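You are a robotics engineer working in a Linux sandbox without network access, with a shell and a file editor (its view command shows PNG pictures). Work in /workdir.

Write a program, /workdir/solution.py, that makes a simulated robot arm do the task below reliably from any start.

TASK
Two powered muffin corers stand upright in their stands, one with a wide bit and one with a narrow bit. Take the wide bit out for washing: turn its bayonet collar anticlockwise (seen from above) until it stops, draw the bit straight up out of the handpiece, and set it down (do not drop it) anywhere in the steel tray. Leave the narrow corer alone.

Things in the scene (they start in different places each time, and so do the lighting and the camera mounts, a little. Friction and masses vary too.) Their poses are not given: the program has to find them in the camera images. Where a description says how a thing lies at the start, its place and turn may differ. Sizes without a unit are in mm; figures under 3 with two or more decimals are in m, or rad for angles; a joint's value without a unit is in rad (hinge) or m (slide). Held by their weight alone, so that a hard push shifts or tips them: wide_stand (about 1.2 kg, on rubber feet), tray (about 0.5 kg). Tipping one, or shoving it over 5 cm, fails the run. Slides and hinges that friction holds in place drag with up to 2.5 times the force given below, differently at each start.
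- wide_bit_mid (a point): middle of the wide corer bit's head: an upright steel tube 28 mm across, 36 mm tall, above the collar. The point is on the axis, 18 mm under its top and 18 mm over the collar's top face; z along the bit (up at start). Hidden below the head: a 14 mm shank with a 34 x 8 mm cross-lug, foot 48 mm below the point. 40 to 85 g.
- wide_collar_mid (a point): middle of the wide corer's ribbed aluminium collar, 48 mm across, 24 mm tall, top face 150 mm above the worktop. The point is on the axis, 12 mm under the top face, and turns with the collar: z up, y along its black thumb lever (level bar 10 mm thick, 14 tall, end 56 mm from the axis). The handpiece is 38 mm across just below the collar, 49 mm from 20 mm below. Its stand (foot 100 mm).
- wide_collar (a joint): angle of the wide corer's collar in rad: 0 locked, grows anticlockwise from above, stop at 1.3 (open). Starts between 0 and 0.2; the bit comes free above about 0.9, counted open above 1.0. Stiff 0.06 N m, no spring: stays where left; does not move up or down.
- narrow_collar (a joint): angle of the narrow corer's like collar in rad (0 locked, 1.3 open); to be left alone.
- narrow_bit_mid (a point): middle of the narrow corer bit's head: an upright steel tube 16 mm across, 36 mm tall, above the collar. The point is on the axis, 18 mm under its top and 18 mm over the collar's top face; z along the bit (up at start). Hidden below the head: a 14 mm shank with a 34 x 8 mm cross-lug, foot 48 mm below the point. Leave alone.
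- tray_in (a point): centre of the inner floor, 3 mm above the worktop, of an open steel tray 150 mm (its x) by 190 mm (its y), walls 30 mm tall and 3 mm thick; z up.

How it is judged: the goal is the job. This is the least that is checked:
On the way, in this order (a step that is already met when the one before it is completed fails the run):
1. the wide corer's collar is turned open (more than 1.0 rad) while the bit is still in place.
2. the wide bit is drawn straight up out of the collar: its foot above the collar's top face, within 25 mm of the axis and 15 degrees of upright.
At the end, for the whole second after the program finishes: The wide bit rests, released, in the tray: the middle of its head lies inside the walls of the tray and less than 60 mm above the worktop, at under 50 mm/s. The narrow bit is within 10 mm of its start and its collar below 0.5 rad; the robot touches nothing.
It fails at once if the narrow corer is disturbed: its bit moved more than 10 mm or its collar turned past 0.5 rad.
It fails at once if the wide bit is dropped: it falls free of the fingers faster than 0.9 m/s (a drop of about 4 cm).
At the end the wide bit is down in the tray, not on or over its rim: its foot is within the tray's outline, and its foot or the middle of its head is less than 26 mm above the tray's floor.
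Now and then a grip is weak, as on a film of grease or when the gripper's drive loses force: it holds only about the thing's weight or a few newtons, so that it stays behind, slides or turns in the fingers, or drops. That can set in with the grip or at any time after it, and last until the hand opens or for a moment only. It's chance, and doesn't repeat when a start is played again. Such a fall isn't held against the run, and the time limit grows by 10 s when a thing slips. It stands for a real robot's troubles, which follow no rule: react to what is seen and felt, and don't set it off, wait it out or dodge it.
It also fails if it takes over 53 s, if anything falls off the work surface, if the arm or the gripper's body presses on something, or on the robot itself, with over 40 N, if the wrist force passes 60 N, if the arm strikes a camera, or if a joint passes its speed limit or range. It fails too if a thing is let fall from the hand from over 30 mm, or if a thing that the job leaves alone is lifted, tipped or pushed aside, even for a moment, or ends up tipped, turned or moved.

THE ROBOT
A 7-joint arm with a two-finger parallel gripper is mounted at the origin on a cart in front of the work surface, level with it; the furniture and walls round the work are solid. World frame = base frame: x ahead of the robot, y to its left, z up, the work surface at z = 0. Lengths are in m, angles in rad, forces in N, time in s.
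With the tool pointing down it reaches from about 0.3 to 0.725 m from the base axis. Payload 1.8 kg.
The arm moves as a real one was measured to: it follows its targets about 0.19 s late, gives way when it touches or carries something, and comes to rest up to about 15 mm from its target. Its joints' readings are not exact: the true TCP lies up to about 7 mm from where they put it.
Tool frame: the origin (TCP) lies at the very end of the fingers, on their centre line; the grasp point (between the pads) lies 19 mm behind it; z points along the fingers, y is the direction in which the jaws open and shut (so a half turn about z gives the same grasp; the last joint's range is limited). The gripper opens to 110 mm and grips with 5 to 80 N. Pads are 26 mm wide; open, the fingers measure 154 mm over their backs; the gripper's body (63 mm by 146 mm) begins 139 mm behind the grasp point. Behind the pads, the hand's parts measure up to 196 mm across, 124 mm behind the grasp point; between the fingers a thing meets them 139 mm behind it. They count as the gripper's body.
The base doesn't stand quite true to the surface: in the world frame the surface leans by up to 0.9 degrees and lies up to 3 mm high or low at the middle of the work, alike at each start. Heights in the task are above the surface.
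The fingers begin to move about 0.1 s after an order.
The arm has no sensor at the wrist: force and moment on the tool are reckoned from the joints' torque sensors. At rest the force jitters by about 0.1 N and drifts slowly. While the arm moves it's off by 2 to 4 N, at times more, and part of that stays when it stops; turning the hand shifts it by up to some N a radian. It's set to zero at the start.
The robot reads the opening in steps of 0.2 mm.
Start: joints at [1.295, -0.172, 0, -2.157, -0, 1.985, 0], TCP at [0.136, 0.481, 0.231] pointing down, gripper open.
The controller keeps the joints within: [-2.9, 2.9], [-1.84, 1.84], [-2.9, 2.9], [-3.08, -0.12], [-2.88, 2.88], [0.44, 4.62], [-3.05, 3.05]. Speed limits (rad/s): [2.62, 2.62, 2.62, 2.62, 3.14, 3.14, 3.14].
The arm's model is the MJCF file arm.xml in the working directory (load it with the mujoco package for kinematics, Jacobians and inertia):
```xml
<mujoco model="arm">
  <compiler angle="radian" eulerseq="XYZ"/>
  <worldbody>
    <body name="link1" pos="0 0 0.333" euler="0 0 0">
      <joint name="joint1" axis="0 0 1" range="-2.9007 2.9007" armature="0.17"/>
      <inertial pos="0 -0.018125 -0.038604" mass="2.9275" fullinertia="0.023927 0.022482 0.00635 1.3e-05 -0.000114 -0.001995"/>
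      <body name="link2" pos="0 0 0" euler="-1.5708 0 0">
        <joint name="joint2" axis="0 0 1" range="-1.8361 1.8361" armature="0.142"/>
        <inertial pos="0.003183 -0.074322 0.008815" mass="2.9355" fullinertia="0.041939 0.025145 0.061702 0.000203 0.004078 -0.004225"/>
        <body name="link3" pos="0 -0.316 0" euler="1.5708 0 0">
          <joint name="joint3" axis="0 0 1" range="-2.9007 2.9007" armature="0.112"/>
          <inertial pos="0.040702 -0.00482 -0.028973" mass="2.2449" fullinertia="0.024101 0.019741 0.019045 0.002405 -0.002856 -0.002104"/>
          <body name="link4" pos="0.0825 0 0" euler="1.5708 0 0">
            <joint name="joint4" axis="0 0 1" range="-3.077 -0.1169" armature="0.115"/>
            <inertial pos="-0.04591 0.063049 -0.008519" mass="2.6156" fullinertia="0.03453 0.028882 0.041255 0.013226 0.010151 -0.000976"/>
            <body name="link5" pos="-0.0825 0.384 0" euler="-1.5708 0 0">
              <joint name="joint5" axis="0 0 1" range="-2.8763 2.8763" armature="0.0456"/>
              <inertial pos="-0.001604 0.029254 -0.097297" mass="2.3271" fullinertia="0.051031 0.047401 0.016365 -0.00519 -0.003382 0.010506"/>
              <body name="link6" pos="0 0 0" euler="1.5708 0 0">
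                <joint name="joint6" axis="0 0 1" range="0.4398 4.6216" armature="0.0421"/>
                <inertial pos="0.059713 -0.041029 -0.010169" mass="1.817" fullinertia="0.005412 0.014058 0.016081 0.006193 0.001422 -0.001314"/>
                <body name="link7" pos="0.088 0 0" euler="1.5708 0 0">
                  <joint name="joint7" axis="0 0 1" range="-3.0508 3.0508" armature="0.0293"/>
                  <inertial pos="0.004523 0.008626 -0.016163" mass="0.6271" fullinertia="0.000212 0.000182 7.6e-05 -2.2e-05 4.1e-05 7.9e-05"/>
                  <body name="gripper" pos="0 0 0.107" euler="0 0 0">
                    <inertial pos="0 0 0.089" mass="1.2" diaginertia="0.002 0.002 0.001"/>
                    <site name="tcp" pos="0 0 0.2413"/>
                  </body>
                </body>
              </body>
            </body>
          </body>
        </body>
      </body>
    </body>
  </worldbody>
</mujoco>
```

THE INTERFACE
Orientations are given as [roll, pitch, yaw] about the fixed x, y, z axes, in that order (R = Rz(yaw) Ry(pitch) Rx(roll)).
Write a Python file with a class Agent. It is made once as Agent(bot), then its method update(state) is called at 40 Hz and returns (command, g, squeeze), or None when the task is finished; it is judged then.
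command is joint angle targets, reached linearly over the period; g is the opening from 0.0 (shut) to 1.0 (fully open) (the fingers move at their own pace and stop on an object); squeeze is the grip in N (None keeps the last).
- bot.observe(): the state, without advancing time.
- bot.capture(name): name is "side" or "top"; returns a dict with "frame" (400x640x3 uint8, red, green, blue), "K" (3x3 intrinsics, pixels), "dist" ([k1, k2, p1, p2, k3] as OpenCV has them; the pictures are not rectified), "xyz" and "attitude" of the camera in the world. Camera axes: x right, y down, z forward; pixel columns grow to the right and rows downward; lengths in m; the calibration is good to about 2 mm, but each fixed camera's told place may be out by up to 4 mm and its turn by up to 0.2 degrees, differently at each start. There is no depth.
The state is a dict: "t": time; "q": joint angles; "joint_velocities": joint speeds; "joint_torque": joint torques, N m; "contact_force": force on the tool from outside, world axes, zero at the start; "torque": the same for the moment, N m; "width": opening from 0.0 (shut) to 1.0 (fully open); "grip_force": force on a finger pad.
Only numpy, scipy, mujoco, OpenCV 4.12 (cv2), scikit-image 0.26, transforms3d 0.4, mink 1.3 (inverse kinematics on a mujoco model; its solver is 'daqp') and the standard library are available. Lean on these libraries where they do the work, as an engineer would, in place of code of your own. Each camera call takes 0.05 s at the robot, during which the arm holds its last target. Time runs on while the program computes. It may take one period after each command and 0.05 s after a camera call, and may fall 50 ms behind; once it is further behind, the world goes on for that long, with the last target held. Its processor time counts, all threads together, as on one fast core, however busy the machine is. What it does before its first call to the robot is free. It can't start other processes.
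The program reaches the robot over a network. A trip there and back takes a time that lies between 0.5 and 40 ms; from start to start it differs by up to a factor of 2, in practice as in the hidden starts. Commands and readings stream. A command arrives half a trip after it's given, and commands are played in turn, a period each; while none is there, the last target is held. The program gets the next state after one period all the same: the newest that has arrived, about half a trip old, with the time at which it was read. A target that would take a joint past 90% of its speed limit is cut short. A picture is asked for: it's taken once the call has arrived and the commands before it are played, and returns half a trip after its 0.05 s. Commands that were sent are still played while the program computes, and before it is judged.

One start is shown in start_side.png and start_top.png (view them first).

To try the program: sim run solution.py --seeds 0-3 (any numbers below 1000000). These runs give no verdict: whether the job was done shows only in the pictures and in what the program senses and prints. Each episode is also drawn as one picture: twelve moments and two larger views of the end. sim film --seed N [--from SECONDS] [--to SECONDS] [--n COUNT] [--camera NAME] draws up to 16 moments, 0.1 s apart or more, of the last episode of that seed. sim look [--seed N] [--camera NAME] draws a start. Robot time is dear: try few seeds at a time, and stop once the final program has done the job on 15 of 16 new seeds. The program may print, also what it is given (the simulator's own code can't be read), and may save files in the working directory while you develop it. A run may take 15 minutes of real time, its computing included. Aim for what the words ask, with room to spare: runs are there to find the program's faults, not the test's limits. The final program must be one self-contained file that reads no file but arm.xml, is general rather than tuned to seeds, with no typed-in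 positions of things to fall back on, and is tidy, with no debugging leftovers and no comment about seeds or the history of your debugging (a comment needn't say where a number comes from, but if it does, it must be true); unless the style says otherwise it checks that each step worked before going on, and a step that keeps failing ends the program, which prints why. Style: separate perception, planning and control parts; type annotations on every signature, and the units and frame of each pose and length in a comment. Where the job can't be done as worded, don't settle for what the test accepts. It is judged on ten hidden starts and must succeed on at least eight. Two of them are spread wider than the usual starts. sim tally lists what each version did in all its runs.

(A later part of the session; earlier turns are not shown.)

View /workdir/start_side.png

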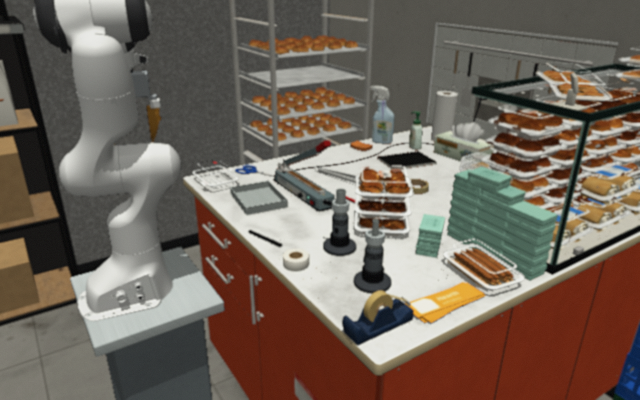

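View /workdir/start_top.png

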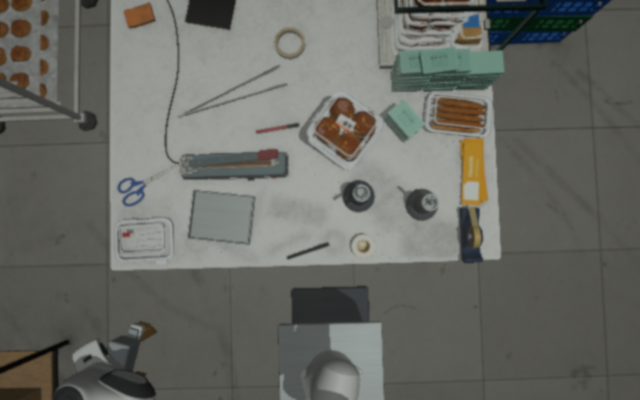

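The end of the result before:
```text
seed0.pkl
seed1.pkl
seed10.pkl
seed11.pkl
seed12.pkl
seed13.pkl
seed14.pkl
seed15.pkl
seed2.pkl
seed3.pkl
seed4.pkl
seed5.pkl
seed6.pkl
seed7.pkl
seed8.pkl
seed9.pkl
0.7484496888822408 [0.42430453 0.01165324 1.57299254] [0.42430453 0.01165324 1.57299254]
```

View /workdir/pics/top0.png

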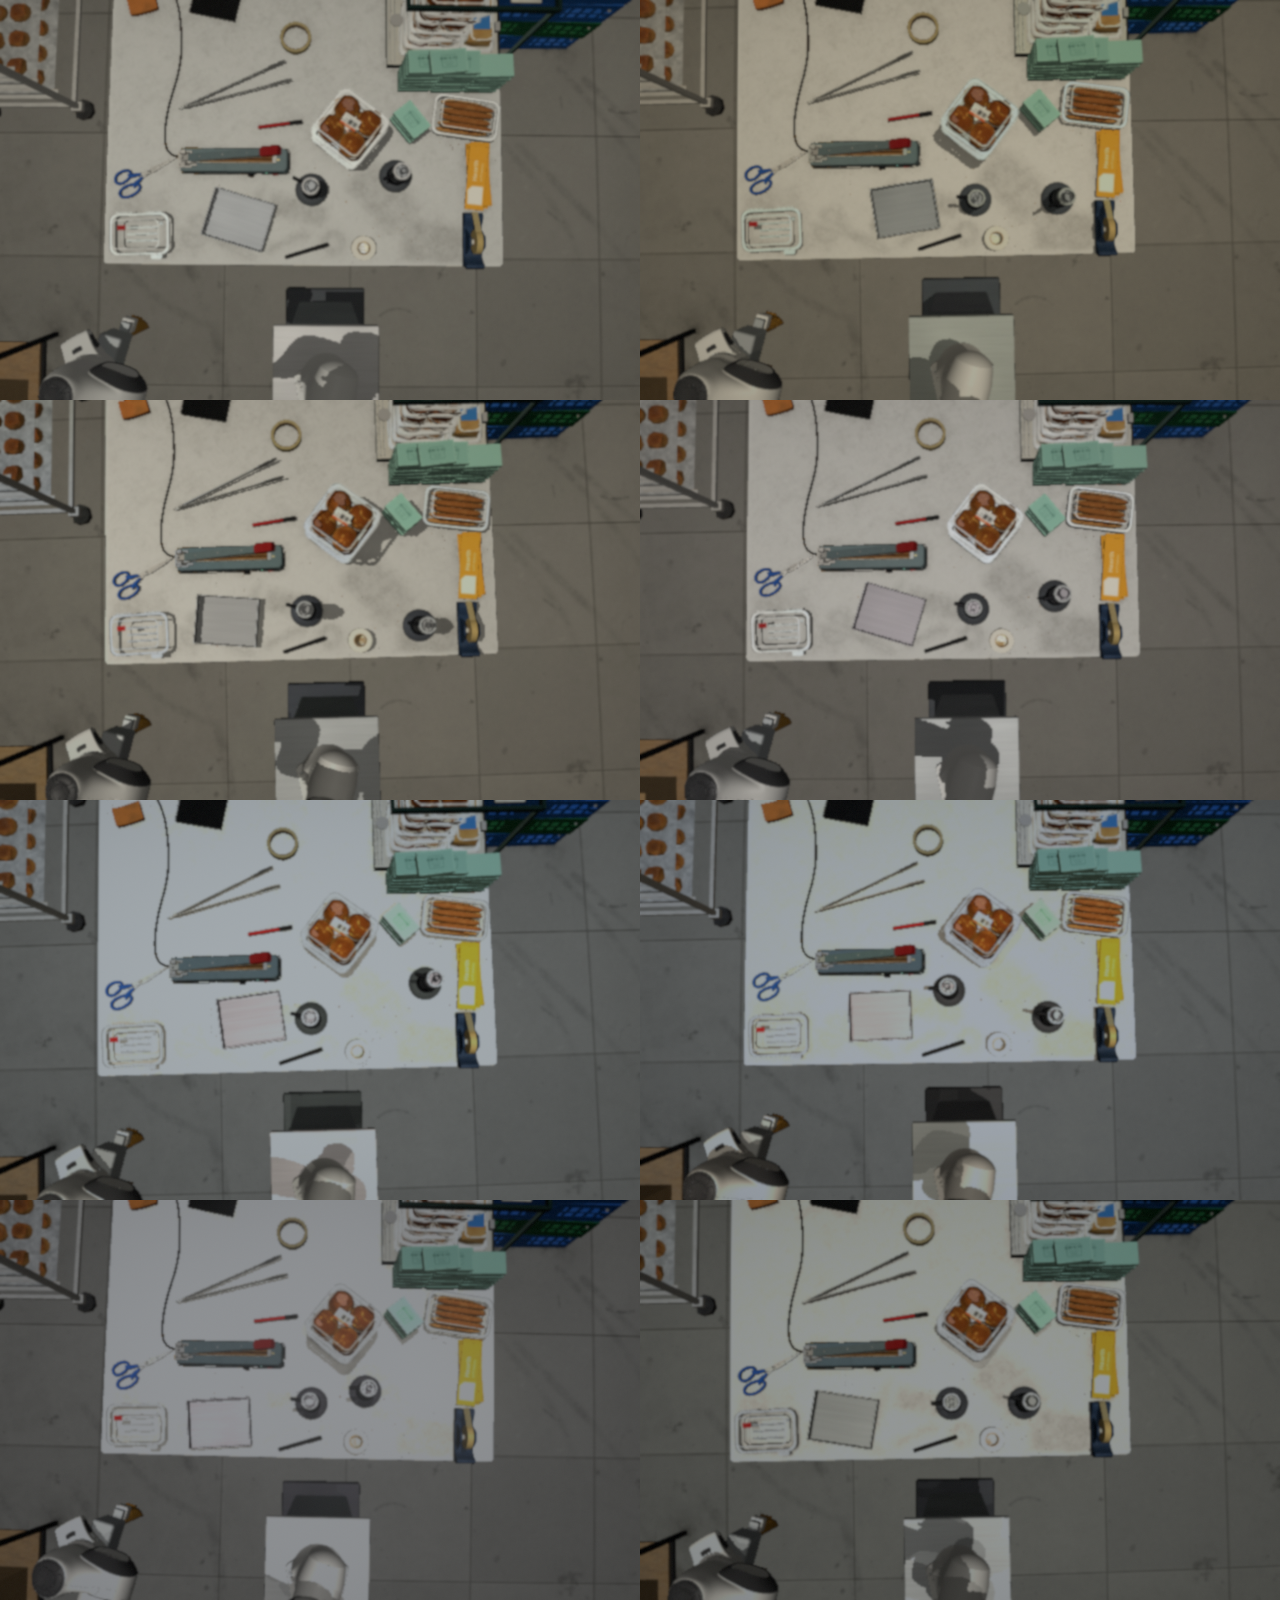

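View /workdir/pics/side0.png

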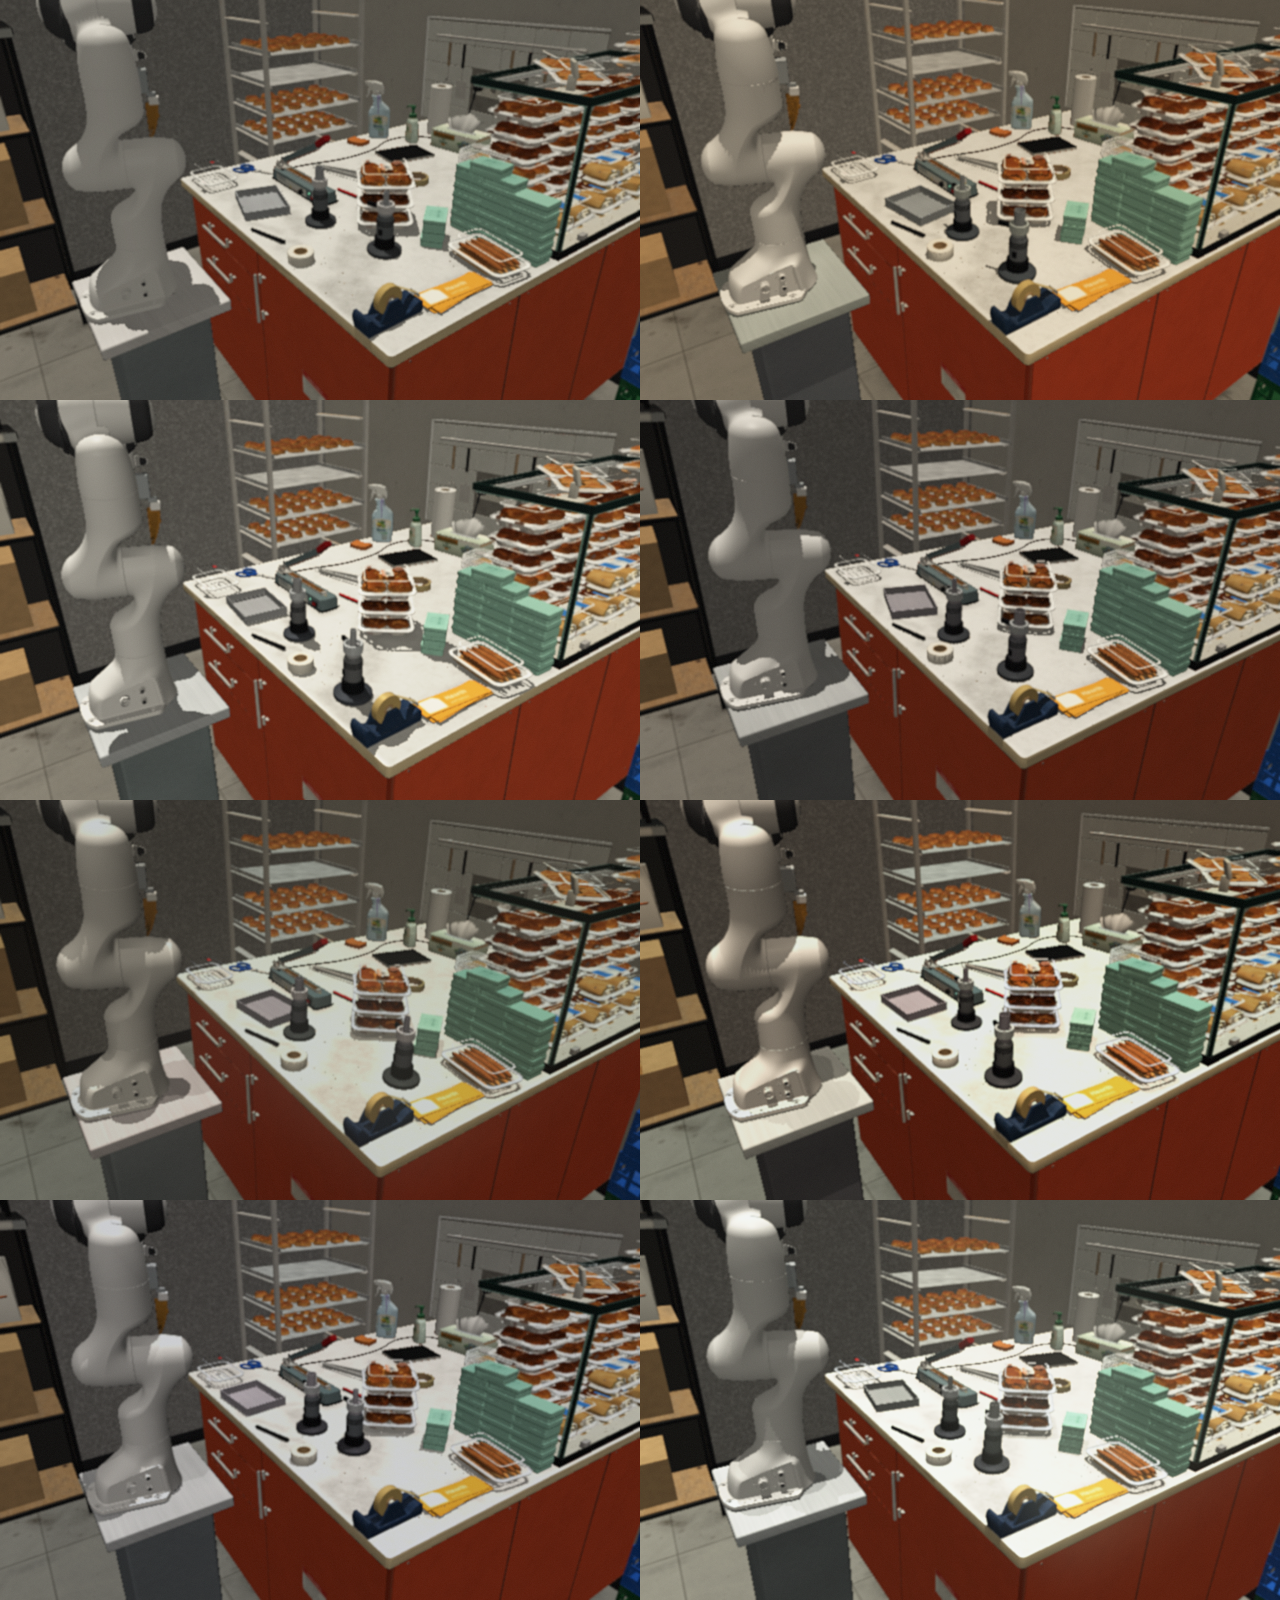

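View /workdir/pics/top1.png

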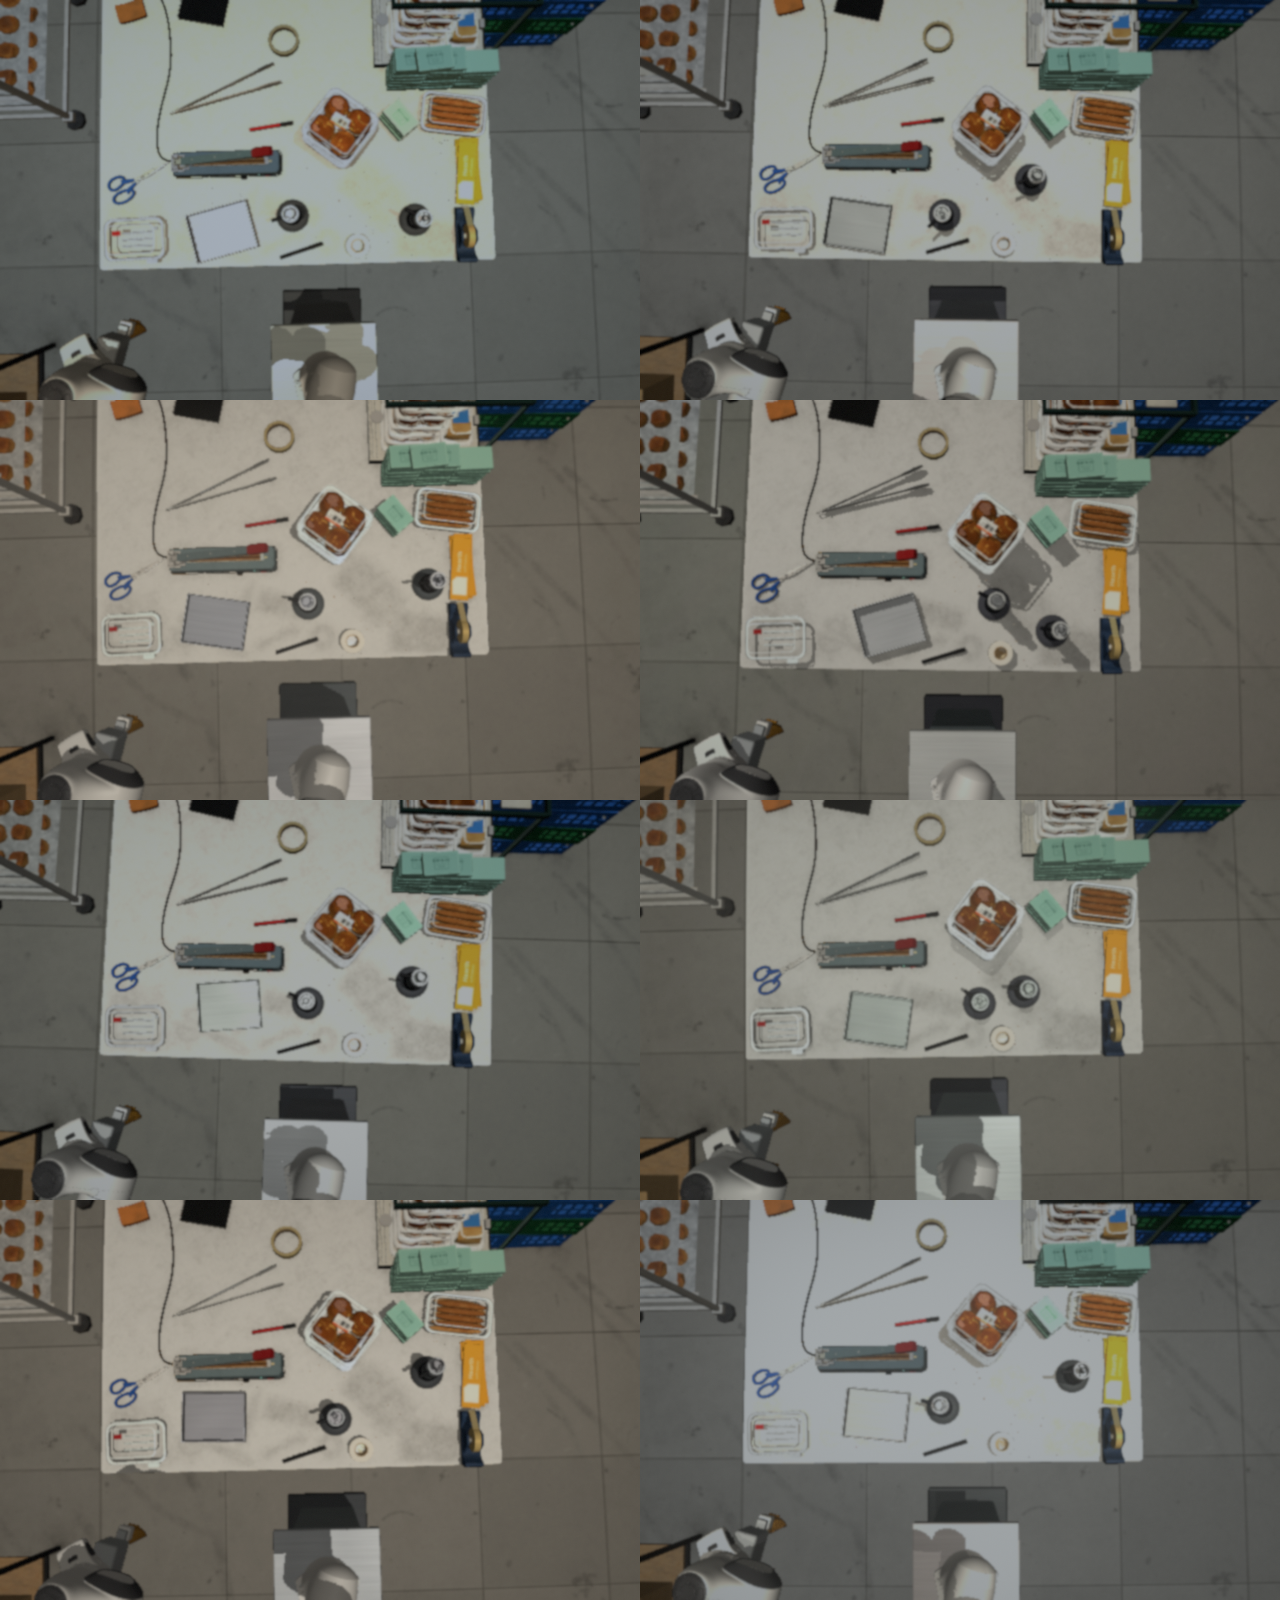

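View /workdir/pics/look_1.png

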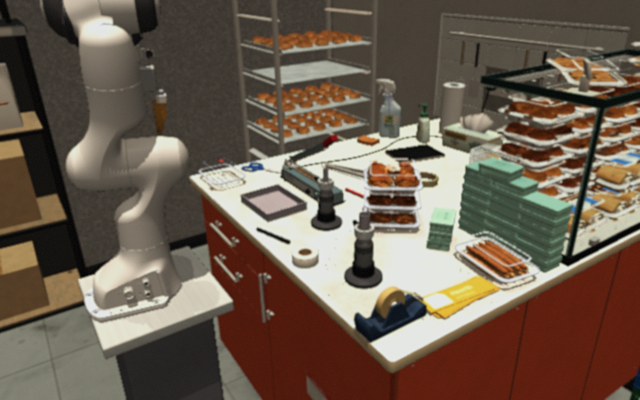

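```bash
cd /workdir; cat > dev.py <<'E'
import pickle,cv2,numpy as np
from scipy.spatial.transform import Rotation as Ro
class Cam:
    def __init__(s,shots):
        c=shots[0]; s.im=np.mean([x['frame'] for x in shots],0).astype(np.float32)
        s.K=np.array(c['K']); s.d=np.array(c['dist']); s.p=np.array(c['xyz']); s.R=Ro.from_euler('xyz',c['attitude']).as_matrix()
    def proj(s,P):
        c=(P-s.p)@s.R; n=c[...,:2]/c[...,2:]; n=n*(1+s.d[0]*(n**2).sum(-1,keepdims=True))
        return n*s.K[0,0]+s.K[:2,2]
    def samp(s,P):
        u=s.proj(P).astype(np.float32); return cv2.remap(s.im,u[...,0],u[...,1],cv2.INTER_CUBIC)
def load(i):
    d=pickle.load(open(f'data/seed{i}.pkl','rb')); return Cam(d['top']),Cam(d['side'])
def cands(top):
    xs=np.arange(.22,.8,.002); ys=np.arange(-.6,.6,.002)
    X,Y=np.meshgrid(xs,ys,indexing='ij'); g=np.log(top.samp(np.stack([X,Y,0*X+.01],-1)).max(-1).clip(0)+20)
    k=np.arange(-35,36)*.002; r=np.hypot(*np.meshgrid(k,k))
    a=((r>.03)&(r<.046))*1.; b=((r>.056)&(r<.068))*1.
    s=cv2.filter2D(g,-1,b/b.sum()-a/a.sum()); o=[]
    for _ in range(3):
        i=np.unravel_index(s.argmax(),s.shape); o.append((X[i],Y[i],s[i])); s[np.hypot(X-X[i],Y-Y[i])<.08]=-9
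    return o
E
cat > z.py <<'E'
from dev import *
rows=[]
for i in range(16):
    t,s=load(i); c=cands(t); print(i,np.round(c,3).tolist()); row=[]
    for x,y,_ in sorted(c[:2],key=lambda a:-a[1]):
        k=np.arange(-120,120)*.0007; A,B=np.meshgrid(k,k)
        row.append(t.samp(np.stack([x-B,y-A,0*A+.15],-1))*1.4)
        d=np.array([x,y,0])-s.p; d[2]=0; d/=np.linalg.norm(d); e=np.array([d[1],-d[0],0])
        A,B=np.meshgrid(np.arange(-70,70)*.001,.215-np.arange(240)*.001)
        row.append(s.samp(np.array([x,y,0])+A[...,None]*e+B[...,None]*[0,0,1])*1.3)
    rows.append(np.hstack(row))
for k in (0,1):
    cv2.imwrite(f'pics/z{k}.png',np.vstack([np.hstack(rows[i:i+2]) for i in range(8*k,8*k+8,2)])[...,::-1].clip(0,255))
E
python z.py
```

View /workdir/pics/z0.png

View /workdir/pics/z1.png

```text
0 [[0.568, 0.048, 0.824], [0.606, -0.21, 0.688], [0.22, 0.082, 0.591]]
1 [[0.5, -0.044, 0.894], [0.498, -0.294, 0.803], [0.644, 0.164, 0.428]]
2 [[0.486, 0.054, 0.855], [0.428, -0.298, 0.624], [0.22, -0.078, 0.488]]
3 [[0.484, -0.03, 0.861], [0.52, -0.282, 0.719], [0.22, 0.066, 0.634]]
4 [[0.486, 0.03, 0.842], [0.58, -0.322, 0.751], [0.642, 0.158, 0.494]]
5 [[0.556, 0.042, 0.799], [0.464, -0.264, 0.763], [0.22, 0.072, 0.504]]
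6 [[0.502, 0.03, 0.647], [0.542, -0.14, 0.6], [0.648, 0.156, 0.4]]
7 [[0.5, 0.01, 0.88], [0.496, -0.212, 0.739], [0.648, 0.158, 0.476]]
8 [[0.482, 0.088, 0.854], [0.456, -0.29, 0.726], [0.646, 0.156, 0.468]]
9 [[0.476, 0.076, 0.844], [0.586, -0.192, 0.771], [0.22, -0.072, 0.487]]
10 [[0.554, -0.348, 0.746], [0.506, 0.026, 0.697], [0.22, 0.076, 0.418]]
11 [[0.53, -0.096, 0.702], [0.444, -0.272, 0.664], [0.22, 0.068, 0.456]]
12 [[0.514, 0.042, 0.809], [0.584, -0.282, 0.73], [0.648, 0.16, 0.484]]
13 [[0.496, -0.044, 0.69], [0.528, -0.18, 0.559], [0.22, 0.068, 0.428]]
14 [[0.48, -0.032, 0.929], [0.614, -0.312, 0.864], [0.22, 0.068, 0.563]]
15 [[0.498, 0.074, 0.609], [0.586, -0.322, 0.602], [0.644, 0.16, 0.396]]
[ WARN:0@0.971] global loadsave.cpp:1063 imwrite_ Unsupported depth image for selected encoder is fallbacked to CV_8U.
```

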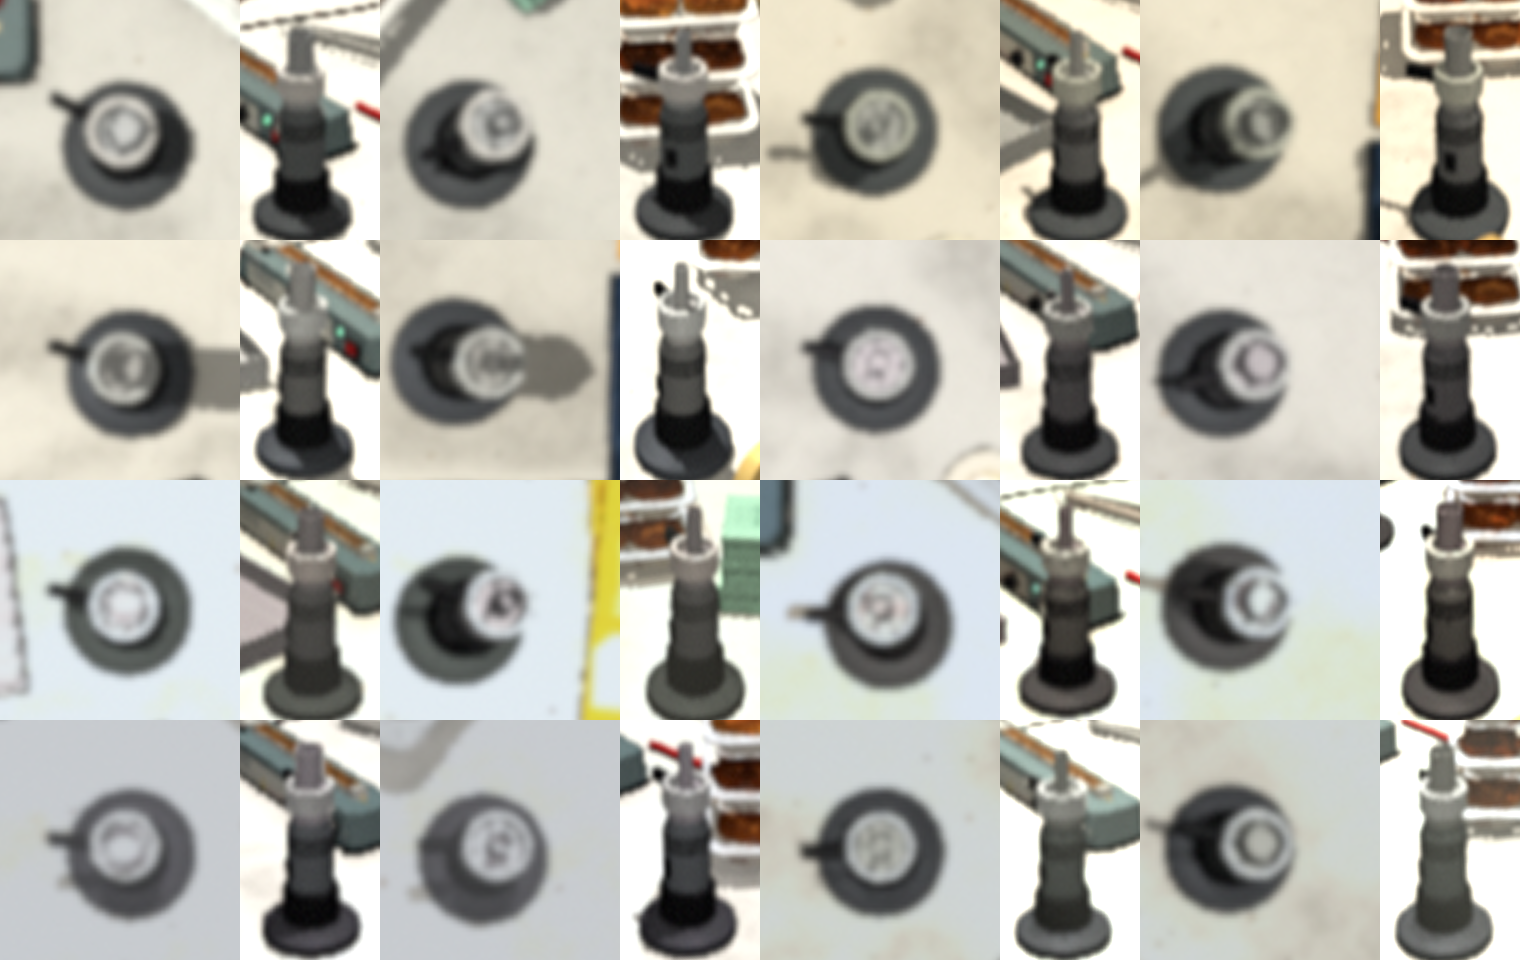

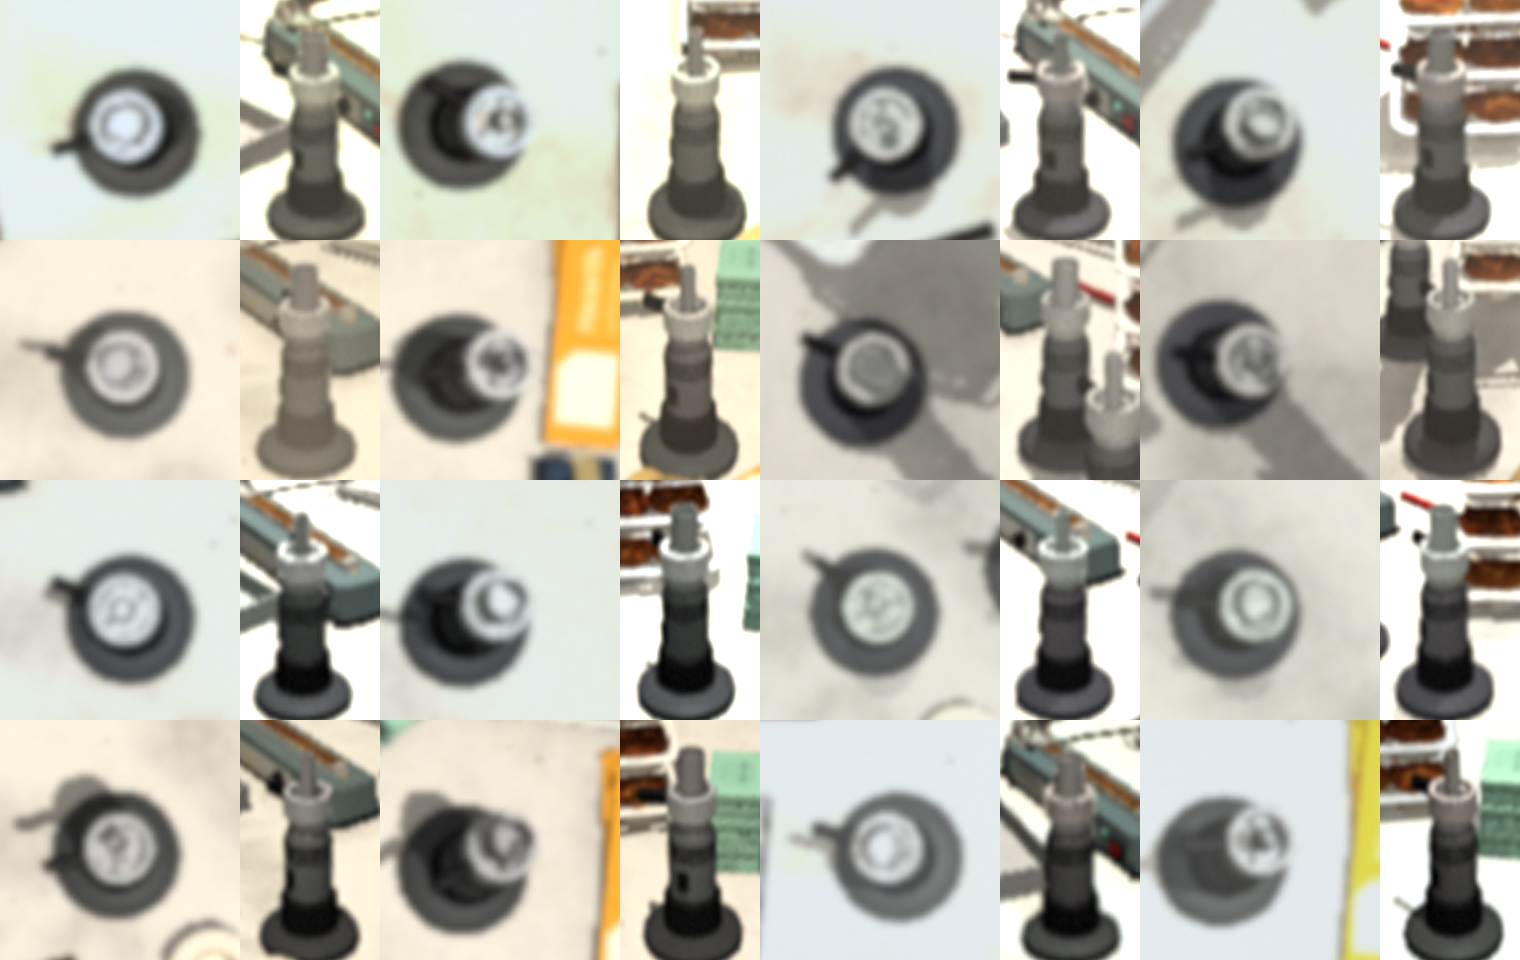

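```bash
cd /workdir; cat > p_head.py <<'E'
"""Unlock the wide muffin corer's bayonet collar, draw its bit and stand the bit in the tray.

Units are m, rad, N and s. Points, directions and yaws are in the world (robot base) frame
unless a comment says otherwise. The parts are: perception (pictures to poses), planning
(kinematics and grasp choice), control (motion and touch primitives) and the task itself.
"""
from __future__ import annotations

from dataclasses import dataclass
from typing import Any, Callable, Generator, Optional

import cv2
import mujoco
import numpy as np
from scipy.spatial.transform import Rotation

Array = np.ndarray
Command = tuple[Array, float, float]  # joint targets (rad), opening (0..1), squeeze (N)
Steps = Generator[Command, None, Any]  # one command per control period, then a result

# Sizes of the things (m); heights are above the worktop.
FOOT_RADIUS = 0.050
COLLAR_RADIUS = 0.024
COLLAR_TOP = 0.150
LEVER_HEIGHT = 0.138
WIDE_RADIUS = 0.014
NARROW_RADIUS = 0.008
HEAD_LENGTH = 0.036
SHANK_LENGTH = 0.030
TRAY_SIZE = (0.150, 0.190)
TRAY_RIM = 0.030
TRAY_FLOOR = 0.003


class TaskError(Exception):
    """A step failed for good; the message says why."""


def heading(yaw: float | Array) -> Array:
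    """Level unit vector(s), world frame, at yaw (rad) from the x axis."""
    return np.stack([np.cos(yaw), np.sin(yaw), np.zeros_like(yaw)], axis=-1)


def at_height(point: Array, z: float) -> Array:
    """The world point (m) with the x and y of point and the height z."""
    return np.array([point[0], point[1], z])


UP = np.array([0.0, 0.0, 1.0])

E
cat > p_perc.py <<'E'

# ---------------------------------------------------------------------------------------------
# Perception
# ---------------------------------------------------------------------------------------------

SEARCH_X = (0.24, 0.84)  # m, world: the part of the worktop in and near the arm's reach
SEARCH_Y = (-0.70, 0.70)


class View:
    """The mean of some pictures from one camera, with its calibration."""

    def __init__(self, shots: list[dict[str, Any]]) -> None:
        self.image = np.mean([s["frame"] for s in shots], axis=0, dtype=np.float32)
        self.intrinsics = np.asarray(shots[0]["K"])  # pixels
        self.distortion = np.asarray(shots[0]["dist"])
        self.origin = np.asarray(shots[0]["xyz"])  # m, world
        self.axes = Rotation.from_euler("xyz", shots[0]["attitude"]).as_matrix()  # camera to world

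    def colours(self, points: Array) -> Array:
        """RGB seen at world points (..., 3), m."""
        local = (points - self.origin) @ self.axes
        x, y = local[..., 0] / local[..., 2], local[..., 1] / local[..., 2]
        k1, k2, p1, p2, k3 = self.distortion
        r2 = x * x + y * y
        radial = 1 + r2 * (k1 + r2 * (k2 + r2 * k3))
        (fx, _, cx), (_, fy, cy), _ = self.intrinsics
        u = fx * (x * radial + 2 * p1 * x * y + p2 * (r2 + 2 * x * x)) + cx
        v = fy * (y * radial + 2 * p2 * x * y + p1 * (r2 + 2 * y * y)) + cy
        maps = [m.reshape(-1, m.shape[-1]).astype(np.float32) for m in (u, v)]
        seen = cv2.remap(self.image, *maps, cv2.INTER_CUBIC, borderMode=cv2.BORDER_REPLICATE)
        return seen.reshape(points.shape).clip(0)

    def shades(self, points: Array) -> Array:
        """Log brightness at world points (m); its differences hardly depend on the lighting."""
        return np.log(self.colours(points).max(axis=-1) + 15.0)

    def across(self, point: Array) -> Array:
        """Level unit vector, world frame, square to the line of sight to a world point (m)."""
        sight = point - self.origin
        return heading(np.arctan2(sight[1], sight[0]) - np.pi / 2)


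@dataclass
class Scene:
    wide: Array  # m, world: the wide corer's axis at the worktop
    narrow: Array  # m, world: the narrow corer's axis at the worktop
    lever: float  # rad, world: yaw of the wide corer's thumb lever
    tray: Array  # m, world: the tray's centre at the worktop
    tray_yaw: float  # rad, world: yaw of the tray's short (x) axis


def level_grid(xs: Array, ys: Array, z: float) -> Array:
    """World points (m) on a level plane, x down the rows and y along the columns."""
    x, y = np.meshgrid(xs, ys, indexing="ij")
    return np.stack([x, y, np.full_like(x, z)], axis=-1)


def search_grid(step: float, z: float) -> Array:
    """World points (m), step apart, over the searched part of the worktop at height z."""
    return level_grid(np.arange(*SEARCH_X, step), np.arange(*SEARCH_Y, step), z)


def peak(score: Array) -> tuple[int, ...]:
    """Index of the greatest score."""
    return np.unravel_index(np.argmax(score), score.shape)


def rim_contrast(top: View, centres: Array, radius: float) -> Array:
    """How much brighter level circles (centres and radius in m, world) are inside than out."""
    spokes = heading(np.linspace(0, 2 * np.pi, 32, endpoint=False))
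    inner, outer = (top.shades(centres[..., None, :] + (radius + d) * spokes)
                    for d in (-0.003, 0.003))
    return np.tanh((inner - outer) / 0.5).mean(axis=-1)


def find_corers(top: View) -> list[Array]:
    """The two corers' axes at the worktop (m, world): a bright collar over a dark round foot."""
    step, foot_top = 0.003, 0.010  # m
    grid = search_grid(step, foot_top)
    span = np.arange(-23, 24) * step
    radius = np.hypot(*np.meshgrid(span, span)) / FOOT_RADIUS
    foot, around = (radius > 0.6) & (radius < 0.92), (radius > 1.12) & (radius < 1.36)
    score = cv2.filter2D(top.shades(grid), -1, around / around.sum() - foot / foot.sum())
    shifts = level_grid(*[np.arange(-8, 9) * 0.001] * 2, 0.0)
    found = []
    for _ in range(6):
        rough = grid[peak(score)]
        score[np.linalg.norm(grid - rough, axis=-1) < 1.6 * FOOT_RADIUS] = -np.inf
        axes = at_height(rough, 0.0) + shifts
        dark_foot = -rim_contrast(top, axes + foot_top * UP, FOOT_RADIUS)
        bright_collar = rim_contrast(top, axes + COLLAR_TOP * UP, COLLAR_RADIUS)
        fit = np.sqrt(dark_foot.clip(0) * bright_collar.clip(0))
        found.append((fit.max(), axes[peak(fit)]))
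    found.sort(key=lambda item: -item[0])
    print("DBG corer fits", np.round([f for f, _ in found], 2))
    if found[1][0] < 0.25:
        raise TaskError("the two corers are not both to be seen")
    return [axis for _, axis in found[:2]]


def wideness(side: View, axis: Array) -> float:
    """Evidence that the head on this axis (m, world) has the wide outline, not the narrow one."""
    step = 0.001  # m
    columns = np.arange(-40, 41)

    def edges(low: float, high: float) -> Array:
        """Strength of upright edges, per column, between two heights (m)."""
        heights = np.arange(low, high, 0.002)[:, None, None] * UP
        patch = np.log(side.colours(axis + heights + step * columns[:, None] * side.across(axis)) + 15)
        return np.linalg.norm(np.gradient(patch, axis=1), axis=-1)

    def outline(strength: Array, centres: Array, radius: float) -> Array:
        """Fit, per centre column, of a plain band of this radius (m) between two edges."""
        half = round(radius / step)
        profile = np.tanh(strength / 0.08).mean(axis=0)
        inside = np.array([profile[c - half + 4:c + half - 3].mean() for c in centres])
        return (profile[centres - half] + profile[centres + half]) / 2 - inside

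    centres = np.flatnonzero(abs(columns) <= 14)
    head = edges(COLLAR_TOP + 0.014, COLLAR_TOP + HEAD_LENGTH - 0.002)
    return float(outline(head, centres, WIDE_RADIUS).max() - outline(head, centres, NARROW_RADIUS).max())


def find_lever(top: View, side: View, axis: Array) -> float:
    """World yaw (rad) of the black thumb lever on the collar about this axis (m, world)."""
    yaws = np.radians(np.arange(-180, 180, 2.0))
    bar = axis + np.linspace(0.031, 0.053, 9)[:, None] * heading(yaws)[:, None]
    flank = 0.010 * heading(yaws + np.pi / 2)[:, None]
    back = bar + (LEVER_HEIGHT + 0.004) * UP
    on, left, right = (top.shades(back + k * flank) for k in (0, 1, -1))
    ridge = np.tanh((np.minimum(left, right) - on) / 0.2).mean(axis=1)
    pallor = np.sort(on, axis=1)[:, -3:].mean(axis=1)

    # From the side, whatever part of the lever clears the collar's outline must be dark too.
    slack = np.array([a * side.across(axis) + b * UP for a in (-0.005, 0, 0.005)
                      for b in (-0.006, 0, 0.006)])  # m: the cameras disagree a little
    darkest = side.shades((bar + LEVER_HEIGHT * UP)[..., None, :] + slack).min(axis=-1)
    black = side.shades(axis + np.linspace(0.02, 0.10, 20)[:, None] * UP).min()
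    clear = abs((bar - axis) @ side.across(axis)) > COLLAR_RADIUS + 0.004
    missing = ((darkest - black - 0.5).clip(0, 1) * clear).mean(axis=1)
    score = ridge - 0.7 * pallor - missing
    best = np.argmax(score)  # DBG
    print("DBG lever", np.degrees(yaws[best]).round(), "margin", (score[best] - score[np.cos(yaws - yaws[best]) < 0.85].max()).round(2))
    return float(yaws[np.argmax(score)])


def find_tray(top: View, side: View) -> tuple[Array, float]:
    """The tray's centre (m, world) and yaw (rad): four straight rims round a plain floor."""
    step = 0.004  # m
    grid = search_grid(step, TRAY_RIM)
    slopes = [np.stack(np.gradient(view.shades(grid)), axis=-1) for view in (top, side)]
    rough = np.tanh(np.linalg.norm(slopes[0], axis=-1) / 0.03)
    span = np.arange(-32, 33) * step
    offsets = level_grid(span, span, 0.0)
    half = np.array(TRAY_SIZE) / 2

    def mean_over(image: Array, mask: Array) -> Array:
        return cv2.filter2D(image.astype(np.float32), -1, mask / mask.sum(), borderType=cv2.BORDER_CONSTANT)

    best = (-np.inf, grid[0, 0], 0.0)
    allsc = []  # DBG
    for yaw in np.radians(np.arange(-90, 90, 5.0)):
        axes = heading(np.array([yaw, yaw + np.pi / 2]))
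        local = offsets @ axes.T  # m, tray frame
        rims = []
        for i in (0, 1):
            edge = sum(weight * np.tanh(abs(slope @ axes[i, :2]) / scale)
                       for slope, weight, scale in zip(slopes, (0.7, 0.3), (0.03, 0.05)))
            rims += [mean_over(edge, (abs(local[..., i] - sign * half[i]) < 1.2 * step)
                               & (abs(local[..., 1 - i]) < half[1 - i])) for sign in (-1, 1)]
        floor = mean_over(rough, (abs(local) < half - 0.022).all(axis=-1))
        score = (np.mean(rims, axis=0) + np.min(rims, axis=0)) / 2 - floor
        allsc.append(score)  # DBG
        if score.max() > best[0]:
            best = (score.max(), grid[peak(score)], float(yaw))
    print("DBG tray", best[0].round(2), np.max(allsc, 0)[np.linalg.norm(grid - best[1], axis=-1) > 0.04].max().round(2))
    if best[0] < 0.25:
        raise TaskError("the tray is not to be seen")
    return at_height(best[1], 0.0), best[2]


def survey(top: View, side: View) -> Scene:
    """Locate everything the job needs in one pair of unobstructed views."""
    narrow, wide = sorted(find_corers(top), key=lambda axis: wideness(side, axis))
    print("DBG wideness", round(wideness(side, wide), 2), round(wideness(side, narrow), 2))
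    return Scene(wide, narrow, find_lever(top, side, wide), *find_tray(top, side))

E
cat > tp.py <<'E'
import sys,pickle,time,cv2,numpy as np
open('perc.py','w').write(open('p_head.py').read()+open('p_perc.py').read())
from perc import *
cv2.setNumThreads(1)
a,b=map(int,sys.argv[1:3]); rows=[]
for i in range(a,b):
    d=pickle.load(open(f'data/seed{i}.pkl','rb')); t,s=View(d['top']),View(d['side'])
    t0=time.process_time(); sc=survey(t,s); print(i,sc.wide[:2].round(3),sc.tray[:2].round(3),round(time.process_time()-t0,2)); row=[]
    for c in (sc.wide,sc.narrow):
        k=-np.arange(-80,80)*.0009
        im=(t.colours(c+level_grid(k,k,.145))/255)**.6*300; l=find_lever(t,s,c) if c is sc.narrow else sc.lever
        cv2.circle(im,(int(80-72*np.sin(l)),int(80-72*np.cos(l))),3,(255,0,0),-1); cv2.circle(im,(80,80),1,(255,0,0),-1)
        row.append(im)
        A,B=np.meshgrid(np.arange(-60,60)*.001,.215-np.arange(160)*.001)
        row.append(s.colours(c+A[...,None]*s.across(c)+B[...,None]*UP)*1.2)
    k=-np.arange(-80,80)*.002; R=Rotation.from_euler('z',sc.tray_yaw).as_matrix()
    row.append(t.colours(sc.tray+level_grid(k,k,.03)@R.T)*1.3); rows.append(np.hstack(row)); print('|')
cv2.imwrite('pics/p.png',np.vstack([np.hstack(rows[i:i+2]) for i in range(0,len(rows),2)])[...,::-1].clip(0,255).astype('uint8'))
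E
python tp.py 0 16 | tr '\n|' ' \n' | sed 's/DBG//g'
```

View /workdir/pics/p.png

```text
 corer fits [0.79 0.58 0.17 0.16 0.03 0.  ]  wideness 0.11 -0.24  lever 64.0 margin 0.95  tray 0.73 0.35 0 [0.561 0.047] [0.464 0.256] 0.62  lever 116.0 margin 0.97 
  corer fits [0.77 0.45 0.26 0.19 0.13 0.  ]  wideness 0.34 -0.03  lever 120.0 margin 0.6  tray 0.68 0.34 1 [ 0.496 -0.292] [0.476 0.164] 0.6  lever 86.0 margin 1.08 
  corer fits [0.77 0.61 0.18 0.16 0.12 0.  ]  wideness -0.03 -0.39  lever 72.0 margin 0.6  tray 0.77 0.38 2 [0.481 0.052] [0.456 0.296] 0.59  lever 80.0 margin 1.29 
  corer fits [0.8  0.54 0.18 0.14 0.04 0.02]  wideness 0.23 -0.1  lever 98.0 margin 0.78  tray 0.76 0.36 3 [ 0.517 -0.278] [0.468 0.224] 0.59  lever 76.0 margin 1.23 
  corer fits [0.8  0.51 0.18 0.11 0.11 0.  ]  wideness 0.13 -0.42  lever 76.0 margin 0.95  tray 0.79 0.36 4 [0.482 0.028] [0.484 0.204] 0.58  lever 96.0 margin 0.72 
  corer fits [0.8  0.59 0.16 0.11 0.09 0.  ]  wideness 0.13 -0.28  lever 68.0 margin 1.01  tray 0.84 0.3 5 [ 0.463 -0.263] [0.476 0.244] 0.58  lever 94.0 margin 0.83 
  corer fits [0.7  0.69 0.16 0.11 0.1  0.  ]  wideness 0.07 -0.32  lever 84.0 margin 0.78  tray 0.83 0.38 6 [0.499 0.027] [0.432 0.304] 0.58  lever 90.0 margin 1.16 
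  corer fits [0.8  0.64 0.13 0.1  0.04 0.  ]  wideness 0.19 -0.36  lever 80.0 margin 1.05  tray 0.73 0.4 7 [ 0.494 -0.21 ] [0.448 0.328] 0.58  lever 94.0 margin 1.26 
  corer fits [0.81 0.58 0.18 0.11 0.11 0.  ]  wideness 0.11 -0.47  lever 108.0 margin 0.86  tray 0.81 0.4 8 [0.479 0.084] [0.436 0.288] 0.58  lever 64.0 margin 0.86 
  corer fits [0.8  0.59 0.18 0.13 0.12 0.  ]  wideness 0.27 -0.07  lever 118.0 margin 0.26  tray 0.75 0.4 9 [ 0.584 -0.191] [0.432 0.332] 0.58  lever 136.0 margin 0.6 
  corer fits [0.71 0.48 0.21 0.2  0.12 0.  ]  wideness 0.1 -0.34  lever 80.0 margin 0.86  tray 0.74 0.38 10 [0.503 0.025] [0.452 0.304] 0.58  lever 88.0 margin 0.51 
  corer fits [0.78 0.58 0.22 0.16 0.14 0.  ]  wideness 0.08 -0.24  lever 66.0 margin 0.84  tray 0.58 0.36 11 [ 0.525 -0.091] [0.46  0.224] 0.57  lever 84.0 margin 1.17 
  corer fits [0.81 0.51 0.12 0.12 0.09 0.  ]  wideness 0.16 -0.15  lever 104.0 margin 0.93  tray 0.71 0.38 12 [ 0.582 -0.28 ] [0.492 0.276] 0.58  lever 70.0 margin 0.94 
  corer fits [0.74 0.69 0.18 0.1  0.09 0.04]  wideness 0.29 -0.19  lever 82.0 margin 0.96  tray 0.75 0.31 13 [ 0.525 -0.177] [0.444 0.26 ] 0.57  lever 54.0 margin 1.17 
  corer fits [0.81 0.34 0.23 0.21 0.15 0.1 ]  wideness 0.17 0.0  lever 80.0 margin 0.15  tray 0.8 0.34 14 [ 0.607 -0.308] [0.488 0.324] 0.58  lever 104.0 margin 0.68 
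  corer fits [0.71 0.46 0.17 0.11 0.1  0.  ]  wideness 0.08 -0.23  lever 76.0 margin 0.77  tray 0.82 0.36 15 [0.494 0.069] [0.472 0.264] 0.58  lever 84.0 margin 0.11
```

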